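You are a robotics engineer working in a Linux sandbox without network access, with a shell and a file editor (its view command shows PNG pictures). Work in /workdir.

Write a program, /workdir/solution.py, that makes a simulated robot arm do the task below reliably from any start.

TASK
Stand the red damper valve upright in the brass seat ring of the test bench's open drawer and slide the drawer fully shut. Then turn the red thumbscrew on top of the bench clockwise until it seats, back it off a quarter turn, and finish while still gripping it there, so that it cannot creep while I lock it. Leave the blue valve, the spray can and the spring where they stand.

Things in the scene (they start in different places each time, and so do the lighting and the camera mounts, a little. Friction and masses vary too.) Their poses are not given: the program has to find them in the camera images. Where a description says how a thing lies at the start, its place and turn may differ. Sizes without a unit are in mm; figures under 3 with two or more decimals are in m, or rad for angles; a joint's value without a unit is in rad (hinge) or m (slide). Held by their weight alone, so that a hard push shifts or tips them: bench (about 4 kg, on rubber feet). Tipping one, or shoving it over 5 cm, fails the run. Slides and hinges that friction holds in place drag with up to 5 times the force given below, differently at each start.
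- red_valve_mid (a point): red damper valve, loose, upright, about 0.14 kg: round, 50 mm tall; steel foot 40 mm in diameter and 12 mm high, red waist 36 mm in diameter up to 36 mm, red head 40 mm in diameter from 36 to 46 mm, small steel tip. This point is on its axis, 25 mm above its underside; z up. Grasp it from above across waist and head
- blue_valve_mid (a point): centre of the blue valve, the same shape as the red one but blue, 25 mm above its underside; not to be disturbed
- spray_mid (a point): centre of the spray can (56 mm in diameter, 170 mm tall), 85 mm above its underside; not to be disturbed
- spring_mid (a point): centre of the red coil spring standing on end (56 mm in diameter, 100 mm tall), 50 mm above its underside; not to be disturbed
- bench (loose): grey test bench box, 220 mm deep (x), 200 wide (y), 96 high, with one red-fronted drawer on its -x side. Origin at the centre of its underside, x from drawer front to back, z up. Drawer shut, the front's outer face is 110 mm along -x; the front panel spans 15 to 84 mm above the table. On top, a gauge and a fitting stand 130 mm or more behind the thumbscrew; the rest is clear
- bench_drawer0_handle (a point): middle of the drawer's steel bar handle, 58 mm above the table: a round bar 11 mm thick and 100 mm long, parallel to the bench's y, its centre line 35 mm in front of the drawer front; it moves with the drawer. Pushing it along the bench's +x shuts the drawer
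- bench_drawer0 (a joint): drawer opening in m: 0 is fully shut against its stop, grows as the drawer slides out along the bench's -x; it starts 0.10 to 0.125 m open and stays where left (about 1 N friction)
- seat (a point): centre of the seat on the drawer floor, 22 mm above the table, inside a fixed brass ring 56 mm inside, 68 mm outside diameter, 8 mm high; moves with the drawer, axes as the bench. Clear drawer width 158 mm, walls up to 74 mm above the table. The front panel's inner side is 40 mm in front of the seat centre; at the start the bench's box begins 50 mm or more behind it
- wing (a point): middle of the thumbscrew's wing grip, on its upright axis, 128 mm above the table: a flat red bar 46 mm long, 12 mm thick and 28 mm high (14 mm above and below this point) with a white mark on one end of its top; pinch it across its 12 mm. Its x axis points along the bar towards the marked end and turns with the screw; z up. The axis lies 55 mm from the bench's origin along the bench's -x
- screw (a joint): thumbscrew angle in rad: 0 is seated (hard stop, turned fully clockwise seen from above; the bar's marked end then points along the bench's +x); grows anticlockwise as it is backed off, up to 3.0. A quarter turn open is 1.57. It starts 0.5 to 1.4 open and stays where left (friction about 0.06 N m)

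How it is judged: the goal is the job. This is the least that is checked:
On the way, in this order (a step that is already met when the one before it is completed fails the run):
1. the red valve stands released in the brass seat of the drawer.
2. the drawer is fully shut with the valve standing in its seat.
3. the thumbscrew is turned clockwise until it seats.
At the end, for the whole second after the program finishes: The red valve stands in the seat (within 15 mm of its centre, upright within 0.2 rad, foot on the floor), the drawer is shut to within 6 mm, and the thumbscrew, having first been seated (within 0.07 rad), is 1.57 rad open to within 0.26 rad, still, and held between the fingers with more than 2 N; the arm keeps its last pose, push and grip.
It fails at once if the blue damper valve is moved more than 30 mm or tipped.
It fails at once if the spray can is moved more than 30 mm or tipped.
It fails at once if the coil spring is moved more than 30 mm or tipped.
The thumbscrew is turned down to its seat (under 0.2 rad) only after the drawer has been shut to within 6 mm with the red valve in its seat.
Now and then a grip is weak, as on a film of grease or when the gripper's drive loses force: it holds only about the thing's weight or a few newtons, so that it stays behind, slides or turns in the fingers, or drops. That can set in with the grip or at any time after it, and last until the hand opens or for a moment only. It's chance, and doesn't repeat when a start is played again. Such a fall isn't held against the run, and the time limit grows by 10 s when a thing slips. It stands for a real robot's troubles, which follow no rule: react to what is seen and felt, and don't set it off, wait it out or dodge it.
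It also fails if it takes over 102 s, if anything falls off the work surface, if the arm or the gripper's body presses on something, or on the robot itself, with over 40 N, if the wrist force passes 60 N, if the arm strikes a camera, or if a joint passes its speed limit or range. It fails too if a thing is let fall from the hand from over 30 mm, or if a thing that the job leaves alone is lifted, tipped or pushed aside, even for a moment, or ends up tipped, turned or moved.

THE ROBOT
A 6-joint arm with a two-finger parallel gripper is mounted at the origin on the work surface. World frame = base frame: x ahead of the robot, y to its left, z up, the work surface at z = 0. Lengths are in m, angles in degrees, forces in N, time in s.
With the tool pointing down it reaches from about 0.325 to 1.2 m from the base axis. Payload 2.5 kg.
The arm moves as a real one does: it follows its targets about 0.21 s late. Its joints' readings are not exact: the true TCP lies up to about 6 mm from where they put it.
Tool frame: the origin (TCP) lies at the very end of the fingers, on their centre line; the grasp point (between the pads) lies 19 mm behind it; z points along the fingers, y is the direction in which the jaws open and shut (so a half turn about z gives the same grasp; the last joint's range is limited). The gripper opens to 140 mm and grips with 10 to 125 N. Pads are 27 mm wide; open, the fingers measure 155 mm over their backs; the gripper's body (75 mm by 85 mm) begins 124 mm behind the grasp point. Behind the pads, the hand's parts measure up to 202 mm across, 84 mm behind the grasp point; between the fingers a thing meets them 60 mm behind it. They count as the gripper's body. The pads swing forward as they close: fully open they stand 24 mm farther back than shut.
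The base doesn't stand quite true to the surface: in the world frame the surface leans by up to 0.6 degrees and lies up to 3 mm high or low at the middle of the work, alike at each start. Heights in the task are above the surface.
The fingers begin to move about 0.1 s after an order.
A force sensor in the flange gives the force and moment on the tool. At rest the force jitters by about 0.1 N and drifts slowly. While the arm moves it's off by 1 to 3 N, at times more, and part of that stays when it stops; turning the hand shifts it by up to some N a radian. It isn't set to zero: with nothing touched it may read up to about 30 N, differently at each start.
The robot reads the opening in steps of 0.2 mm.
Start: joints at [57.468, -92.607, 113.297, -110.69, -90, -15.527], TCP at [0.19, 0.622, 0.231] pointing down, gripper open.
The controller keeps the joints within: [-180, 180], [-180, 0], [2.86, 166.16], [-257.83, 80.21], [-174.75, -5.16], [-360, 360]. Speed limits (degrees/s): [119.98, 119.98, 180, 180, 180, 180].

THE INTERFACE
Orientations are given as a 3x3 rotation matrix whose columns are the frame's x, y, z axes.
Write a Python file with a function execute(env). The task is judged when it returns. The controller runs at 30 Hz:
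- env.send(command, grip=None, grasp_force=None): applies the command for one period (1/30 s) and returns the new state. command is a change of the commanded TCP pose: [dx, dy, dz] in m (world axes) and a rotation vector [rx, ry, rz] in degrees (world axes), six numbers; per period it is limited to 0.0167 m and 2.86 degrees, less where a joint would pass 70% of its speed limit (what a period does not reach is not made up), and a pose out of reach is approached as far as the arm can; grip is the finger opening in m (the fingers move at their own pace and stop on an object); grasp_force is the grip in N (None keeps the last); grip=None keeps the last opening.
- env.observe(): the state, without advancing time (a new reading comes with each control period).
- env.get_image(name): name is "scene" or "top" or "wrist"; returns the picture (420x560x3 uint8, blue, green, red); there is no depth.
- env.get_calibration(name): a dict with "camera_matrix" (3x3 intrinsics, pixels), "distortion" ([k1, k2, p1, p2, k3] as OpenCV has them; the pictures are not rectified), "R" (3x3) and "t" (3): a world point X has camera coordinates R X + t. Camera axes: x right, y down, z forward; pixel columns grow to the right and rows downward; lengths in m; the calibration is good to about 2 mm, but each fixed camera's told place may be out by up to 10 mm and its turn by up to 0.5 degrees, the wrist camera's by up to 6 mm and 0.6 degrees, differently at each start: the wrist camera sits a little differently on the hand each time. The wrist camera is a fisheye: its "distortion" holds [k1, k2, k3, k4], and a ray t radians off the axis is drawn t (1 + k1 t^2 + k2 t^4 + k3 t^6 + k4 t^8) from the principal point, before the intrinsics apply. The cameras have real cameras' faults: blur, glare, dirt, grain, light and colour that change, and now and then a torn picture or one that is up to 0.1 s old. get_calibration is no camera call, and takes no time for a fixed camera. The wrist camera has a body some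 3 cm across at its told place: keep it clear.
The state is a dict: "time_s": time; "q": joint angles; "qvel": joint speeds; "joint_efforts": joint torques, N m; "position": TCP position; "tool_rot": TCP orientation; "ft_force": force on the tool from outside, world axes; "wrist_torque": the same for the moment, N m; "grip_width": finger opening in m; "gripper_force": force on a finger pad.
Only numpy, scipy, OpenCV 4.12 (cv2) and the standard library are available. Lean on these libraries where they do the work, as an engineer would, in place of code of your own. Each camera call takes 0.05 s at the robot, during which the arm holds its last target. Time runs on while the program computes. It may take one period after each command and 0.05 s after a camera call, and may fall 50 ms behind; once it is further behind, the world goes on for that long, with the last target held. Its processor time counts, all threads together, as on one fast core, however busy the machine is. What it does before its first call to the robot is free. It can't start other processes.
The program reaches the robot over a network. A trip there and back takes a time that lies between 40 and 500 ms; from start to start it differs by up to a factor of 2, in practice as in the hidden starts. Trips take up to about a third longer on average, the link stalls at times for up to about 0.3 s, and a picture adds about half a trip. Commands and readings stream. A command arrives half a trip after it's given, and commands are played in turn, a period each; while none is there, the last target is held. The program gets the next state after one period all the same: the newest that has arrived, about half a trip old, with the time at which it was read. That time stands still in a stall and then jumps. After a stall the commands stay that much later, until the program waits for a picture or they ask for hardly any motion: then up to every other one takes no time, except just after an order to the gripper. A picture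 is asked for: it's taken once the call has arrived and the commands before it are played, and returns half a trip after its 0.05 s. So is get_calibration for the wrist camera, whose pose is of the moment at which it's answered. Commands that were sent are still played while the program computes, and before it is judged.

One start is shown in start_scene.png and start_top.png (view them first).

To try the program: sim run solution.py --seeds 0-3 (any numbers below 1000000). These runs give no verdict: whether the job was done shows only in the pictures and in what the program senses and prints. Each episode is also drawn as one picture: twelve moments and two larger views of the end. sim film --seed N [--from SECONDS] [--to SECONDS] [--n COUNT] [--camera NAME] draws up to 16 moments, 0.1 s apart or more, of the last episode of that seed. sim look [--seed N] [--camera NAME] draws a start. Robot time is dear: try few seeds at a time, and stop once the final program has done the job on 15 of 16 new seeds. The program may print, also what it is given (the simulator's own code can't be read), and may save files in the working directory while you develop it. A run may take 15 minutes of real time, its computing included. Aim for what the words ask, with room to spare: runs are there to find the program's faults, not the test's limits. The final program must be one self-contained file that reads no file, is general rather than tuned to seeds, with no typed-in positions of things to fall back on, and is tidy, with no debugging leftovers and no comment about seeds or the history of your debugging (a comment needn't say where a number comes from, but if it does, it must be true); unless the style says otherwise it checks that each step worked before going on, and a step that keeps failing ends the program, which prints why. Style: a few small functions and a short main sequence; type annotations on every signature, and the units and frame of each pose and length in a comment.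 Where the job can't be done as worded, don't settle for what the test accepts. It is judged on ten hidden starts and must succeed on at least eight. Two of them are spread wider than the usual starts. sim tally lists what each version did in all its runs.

View /workdir/start_scene.png

View /workdir/start_top.png

```bash
cd /workdir; ls -la; sim --help; sim run --help; sim look --help; sim film --help; nproc; python3 -V
```

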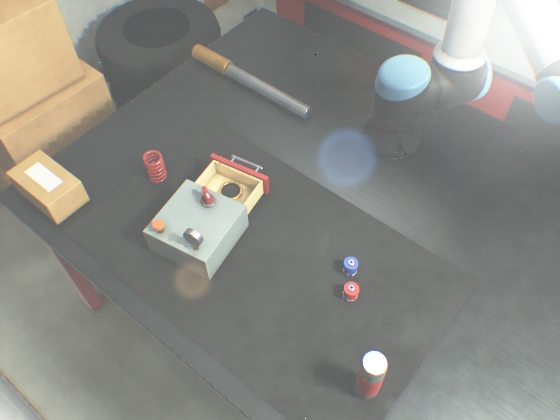

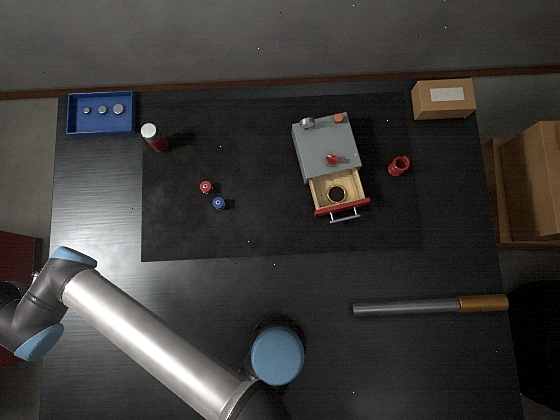

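```text
total 664
drwxr-xr-x  3 agent agent   4096 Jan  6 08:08 .
drwxr-xr-x 23 root  root    4096 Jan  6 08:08 ..
drwxr-xr-x  2 agent agent   4096 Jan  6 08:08 pics
-rw-r--r--  1 agent agent 279015 Jan  1  1970 start_scene.png
-rw-r--r--  1 agent agent 383838 Jan  1  1970 start_top.png
usage: sim [-h] {run,look,film,tally} ...

positional arguments:
  {run,look,film,tally}

options:
  -h, --help            show this help message and exit
usage: sim run [-h] [--seeds SEEDS] [--film] program

positional arguments:
  program

options:
  -h, --help     show this help message and exit
  --seeds SEEDS
  --film
usage: sim look [-h] [--seed SEED] [--camera CAMERA]

options:
  -h, --help       show this help message and exit
  --seed SEED
  --camera CAMERA
usage: sim film [-h] [--seed SEED] [--from START] [--to STOP] [--n N]
                [--camera CAMERA]

options:
  -h, --help       show this help message and exit
  --seed SEED
  --from START
  --to STOP
  --n N
  --camera CAMERA
4
Python 3.13.15
```

```bash
cd /workdir; for s in 0 1 2 3 4 5 6 7; do sim look --seed $s --camera top; done; sim look --seed 0 --camera wrist; sim look --seed 0; ls pics; python3 -c "import cv2,scipy,numpy;print(cv2.__version__,scipy.__version__,numpy.__version__)"; sim tally
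```

```text
picture: /workdir/pics/look_1.png
picture: /workdir/pics/look_2.png
picture: /workdir/pics/look_3.png
picture: /workdir/pics/look_4.png
picture: /workdir/pics/look_5.png
picture: /workdir/pics/look_6.png
picture: /workdir/pics/look_7.png
picture: /workdir/pics/look_8.png
picture: /workdir/pics/look_9.png
picture: /workdir/pics/look_10.png
look_1.png
look_10.png
look_2.png
look_3.png
look_4.png
look_5.png
look_6.png
look_7.png
look_8.png
look_9.png
4.12.0 1.16.1 2.3.5
no runs yet
```

```bash
cd /workdir; python3 -c "
import cv2,numpy as np
I=[cv2.imread(f'pics/look_{i}.png') for i in range(1,11)]
print([i.shape for i in I])
I=[cv2.resize(i,(560,420)) for i in I]
cv2.imwrite('m.png',np.vstack([np.hstack(I[0:3]),np.hstack(I[3:6]),np.hstack(I[6:9])]))"
```

View /workdir/m.png

```text
[(420, 560, 3), (420, 560, 3), (420, 560, 3), (420, 560, 3), (420, 560, 3), (420, 560, 3), (420, 560, 3), (420, 560, 3), (420, 560, 3), (420, 560, 3)]
```

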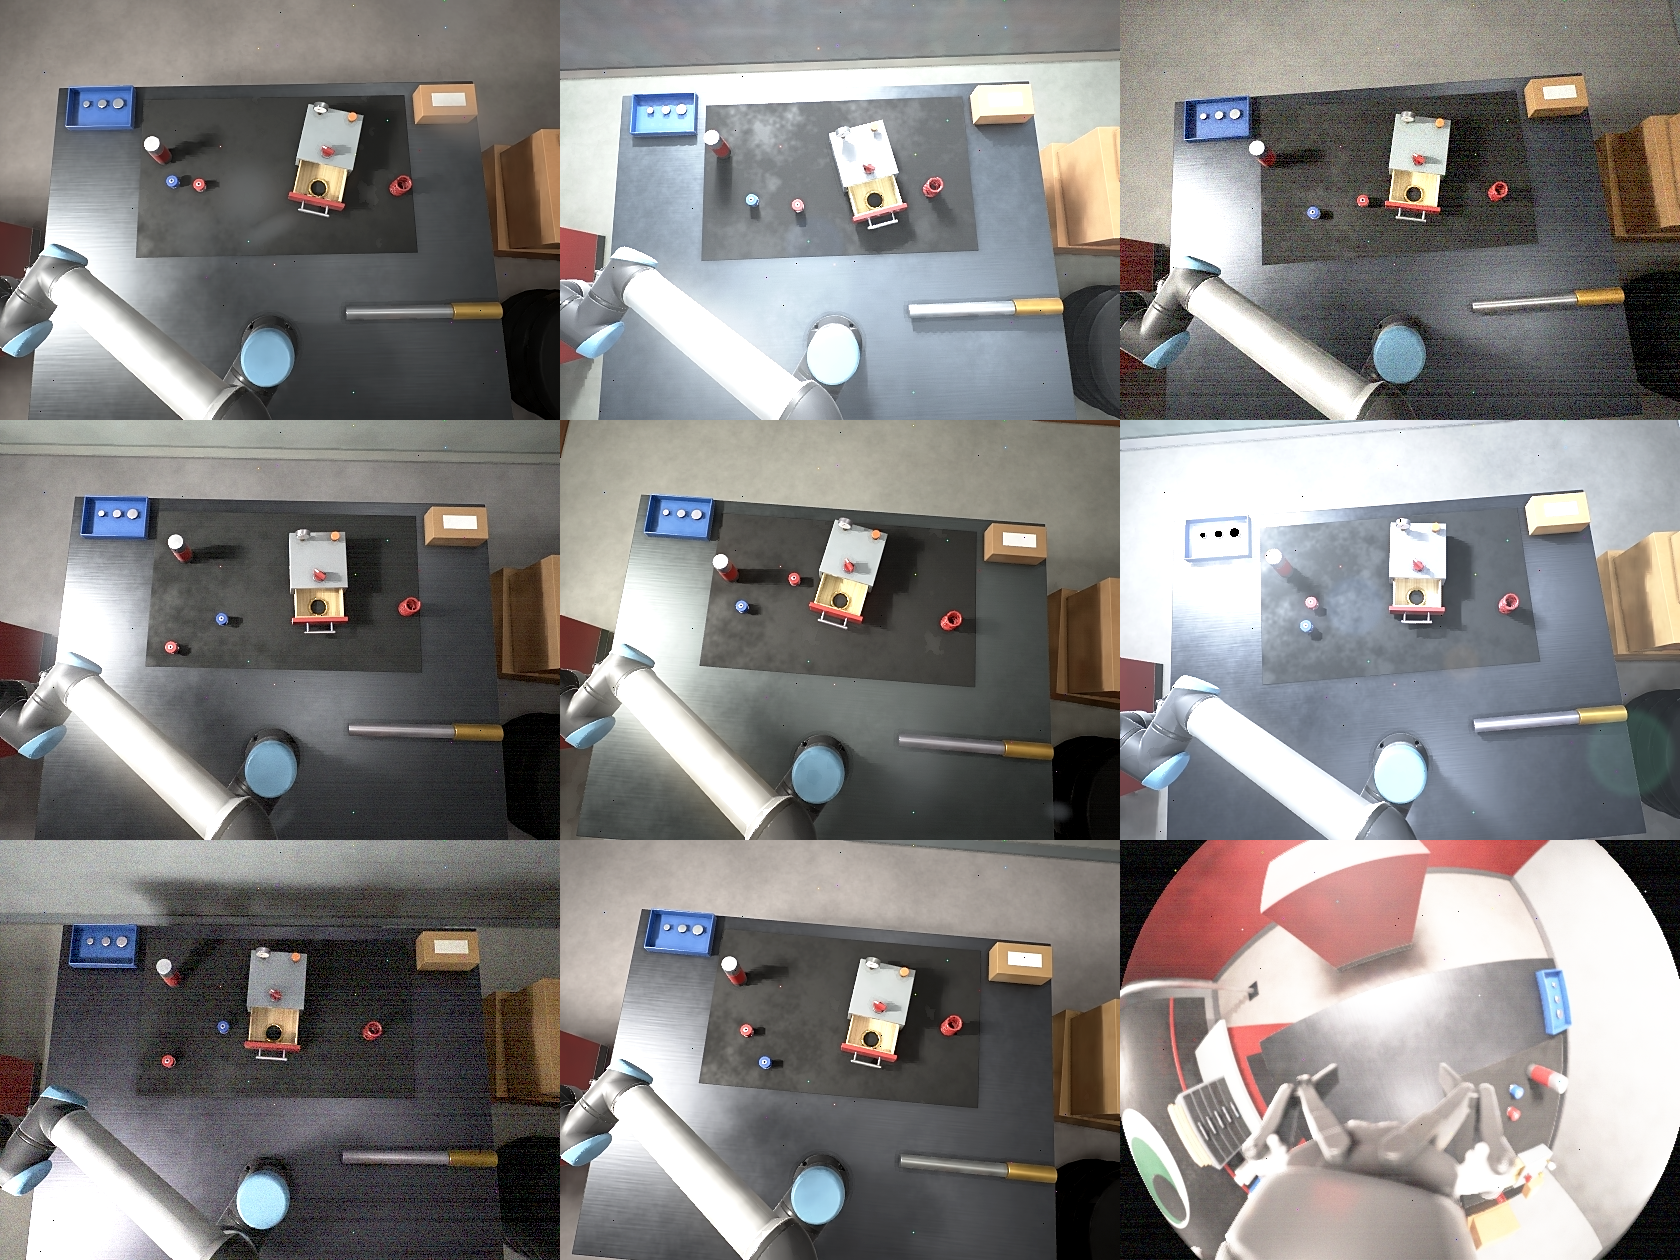

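```bash
cd /workdir; mkdir -p dev data; cat > dev/probe.py <<'E'
import numpy as np, cv2, pickle
def execute(env):
    np.set_printoptions(precision=4,suppress=True)
    s=env.observe(); print(s)
    D={}
    for n in ("scene","top","wrist"):
        c=env.get_calibration(n); print(n,c, env.observe()['time_s'])
        R=np.array(c['R']);t=np.array(c['t']);print('C',-R.T@t)
        D[n]=(c,env.get_image(n)); print(env.observe()['time_s'])
    T=np.array(s['tool_rot']);print('cam in tool',T.T@(-R.T@t-s['position']),T.T@R.T)
    for i in range(40):
        s=env.send([0,0,0.005 if i<15 else 0,0,0,0],grip=0.07); print(round(s['time_s'],3),np.array(s['position']),s['grip_width'],np.array(s['ft_force']))
    pickle.dump(D,open('/workdir/data/probe.pkl','wb'))
E
sim run dev/probe.py --seeds 0; ls data
```

```text
seed 0: ran (3.8 s)
  peaks (forces smoothed over 0.04 s; joint_speed as a share of its limit): {'wrist_N': 1.38, 'joint_speed': 0.08}
  printed:
    {'time_s': 0.0, 'q': array([  57.4673,  -92.6074,  113.2974, -110.6896,  -90.0003,  -15.5281]), 'qvel': array([ 0.0875, -0.0549, -0.1944, -0.0892, -0.1507, -0.0095]), 'joint_efforts': array([ -0.156 , -40.4288, -44.7509,  -4.2974,  -0.0238,   0.008 ]), 'position': array([0.1901, 0.6216, 0.2312]), 'tool_rot': array([[ 0.2924,  0.9563, -0.    ],
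           [ 0.9563, -0.2924, -0.    ],
           [-0.    ,  0.    , -1.    ]]), 'ft_force': array([  6.6297,  12.2062, -20.4112]), 'wrist_torque': array([ 0.3075, -0.3877, -0.1309]), 'gripper_force': 0.0, 'grip_width': 0.14012}
    scene {'camera_matrix': array([[539.5833,   0.    , 279.5   ],
           [  0.    , 539.5833, 209.5   ],
           [  0.    ,   0.    ,   1.    ]]), 'distortion': array([0., 0., 0., 0., 0.]), 'R': array([[-0.6646,  0.7471,  0.0144],
           [ 0.6101,  0.5537, -0.5668],
           [-0.4314, -0.3679, -0.8237]]), 't': array([ 0.3413, -0.243 ,  1.7626])} 0.0
    C [1.1356 0.528  1.3092]
    0.2083
    top {'camera_matrix': array([[431.6988,   0.    , 276.805 ],
           [  0.    , 431.6988, 189.9875],
           [  0.    ,   0.    ,   1.    ]]), 'distortion': array([0., 0., 0., 0., 0.]), 'R': array([[-0.0244, -0.9997, -0.0045],
           [-0.9792,  0.0248, -0.2014],
           [ 0.2015, -0.0005, -0.9795]]), 't': array([-0.0216,  0.5306,  1.4711])} 0.2083
    C [ 0.2226 -0.0341  1.5477]
    0.5333
    wrist {'camera_matrix': array([[155.9367,   0.    , 280.2933],
           [  0.    , 155.9367, 212.2883],
           [  0.    ,   0.    ,   1.    ]]), 'distortion': array([ 0.0748, -0.0302,  0.0038, -0.0005]), 'R': array([[ 0.9565, -0.2918,  0.0001],
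           [-0.2859, -0.9369,  0.2011],
           [-0.0586, -0.1924, -0.9796]]), 't': array([-0.0188,  0.6102,  0.5907])} 0.6917
    C [0.2271 0.6799 0.4559]
    0.975
    cam in tool [ 0.0665  0.0183 -0.2247] [[ 0.0006 -0.9796 -0.2011]
     [ 1.      0.0006  0.0002]
     [-0.0001 -0.2011  0.9796]]
    1.0 [0.1901 0.6216 0.2312] 0.14012 [  6.6843  12.1478 -20.5461]
    1.033 [0.1901 0.6216 0.2312] 0.14012 [  6.709   12.2062 -20.2894]
    1.075 [0.1901 0.6216 0.2312] 0.14012 [  6.4047  12.086  -20.3754]
    1.092 [0.1901 0.6216 0.2312] 0.14012 [  6.7416  12.3643 -20.306 ]
    1.125 [0.1901 0.6216 0.2312] 0.14012 [  6.5107  12.0749 -20.4241]
    1.183 [0.1901 0.6216 0.2312] 0.14012 [  6.7915  12.0431 -20.5831]
    1.208 [0.1901 0.6215 0.2313] 0.14012 [  6.8385  12.2124 -21.3105]
    1.225 [0.1901 0.6215 0.2315] 0.14012 [  7.0622  11.8285 -21.3634]
    1.258 [0.19   0.6214 0.2325] 0.135904 [  6.7417  12.0293 -21.6993]
    1.292 [0.19   0.6214 0.2343] 0.127968 [  5.678   11.6624 -21.906 ]
    1.342 [0.19   0.6214 0.2384] 0.115568 [  6.2132  12.1837 -22.5793]
    1.375 [0.19   0.6215 0.2418] 0.10713600000000001 [  6.2372  12.9698 -22.8063]
    1.417 [0.1901 0.6215 0.2464] 0.09672 [  5.9582  12.881  -22.2094]
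    1.458 [0.1901 0.6216 0.2512] 0.086304 [  6.8126  11.9668 -21.2808]
    1.492 [0.1902 0.6217 0.255 ] 0.07812000000000001 [  6.732   12.6154 -21.2468]
    1.5 [0.1902 0.6217 0.2559] 0.075888 [  6.4145  13.511  -21.33  ]
    1.525 [0.1902 0.6217 0.2586] 0.071176 [  5.8821  12.4991 -20.5851]
    1.575 [0.1902 0.6217 0.2645] 0.069936 [  5.973   12.7704 -21.1207]
    1.608 [0.1902 0.6217 0.2687] 0.069936 [  6.6675  13.043  -21.2777]
    1.65 [0.1902 0.6217 0.2741] 0.069936 [  7.2783  13.4771 -21.4196]
    1.675 [0.1902 0.6217 0.2776] 0.069936 [  5.7445  12.3604 -21.1326]
    1.708 [0.1902 0.6217 0.2822] 0.069936 [  6.6351  12.4396 -21.1418]
    1.75 [0.1902 0.6218 0.2881] 0.069936 [  6.6163  13.2289 -21.3325]
    1.783 [0.1903 0.6219 0.2923] 0.069936 [  5.1179  12.7846 -19.5479]
    1.792 [0.1903 0.6219 0.2932] 0.069936 [  6.0062  12.8713 -20.1126]
    1.825 [0.1903 0.6219 0.2965] 0.069936 [  6.8702  12.421  -19.4274]
    1.883 [0.1903 0.6219 0.3006] 0.069936 [  6.698   12.5138 -20.6515]
    1.908 [0.1903 0.6219 0.3018] 0.069936 [  6.7078  12.1233 -20.6874]
    1.925 [0.1903 0.6219 0.3024] 0.069936 [  7.4443  12.7104 -20.9454]
    1.958 [0.1902 0.6218 0.3035] 0.069936 [  6.8452  12.6308 -20.8142]
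    2.008 [0.1902 0.6217 0.3045] 0.069936 [  6.5248  12.8703 -20.9997]
    2.042 [0.1902 0.6217 0.305 ] 0.069936 [  6.5316  12.9952 -21.476 ]
    2.075 [0.1902 0.6217 0.3053] 0.069936 [  6.3993  12.6754 -21.6187]
    2.108 [0.1901 0.6217 0.3056] 0.069936 [  6.0819  12.8437 -21.7245]
    2.133 [0.1901 0.6216 0.3057] 0.069936 [  6.262   12.8677 -21.8165]
    2.15 [0.1901 0.6216 0.3058] 0.069936 [  6.1775  13.0779 -22.133 ]
    2.183 [0.1901 0.6217 0.3059] 0.069936 [  6.1343  13.1468 -21.6739]
    2.25 [0.1901 0.6216 0.306 ] 0.069936 [  5.8797  13.1071 -21.7827]
    2.258 [0.1901 0.6216 0.3061] 0.069936 [  6.0954  12.9586 -21.8358]
    2.292 [0.1901 0.6216 0.3061] 0.069936 [  5.6633  13.3162 -21.8415]
seed 0 drawn, picture: /workdir/pics/film_1_0.png
1 run
probe.pkl
```

```bash
cd /workdir; for s in 0 1 2 3 4 5 6 7; do sim look --seed $s --camera scene >/dev/null; done; python3 -c "
import cv2,numpy as np
I=[cv2.imread(f'pics/look_{i}.png') for i in range(11,19)]+[cv2.imread('start_scene.png')]
cv2.imwrite('m.png',np.vstack([np.hstack(I[0:3]),np.hstack(I[3:6]),np.hstack(I[6:9])]))
def red(i):
    f=cv2.GaussianBlur(i.astype(np.float32),(0,0),0.8);b,g,r=cv2.split(f)
    return np.clip((r-g-np.abs(g-b)*0.8)/(r+30)*400,0,255).astype(np.uint8)
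I=[red(cv2.imread(f'pics/look_{i}.png')) for i in range(1,9)]+[red(cv2.imread('start_top.png'))]
cv2.imwrite('m2.png',np.vstack([np.hstack(I[0:3]),np.hstack(I[3:6]),np.hstack(I[6:9])]))
"
```

View /workdir/m.png

View /workdir/m2.png

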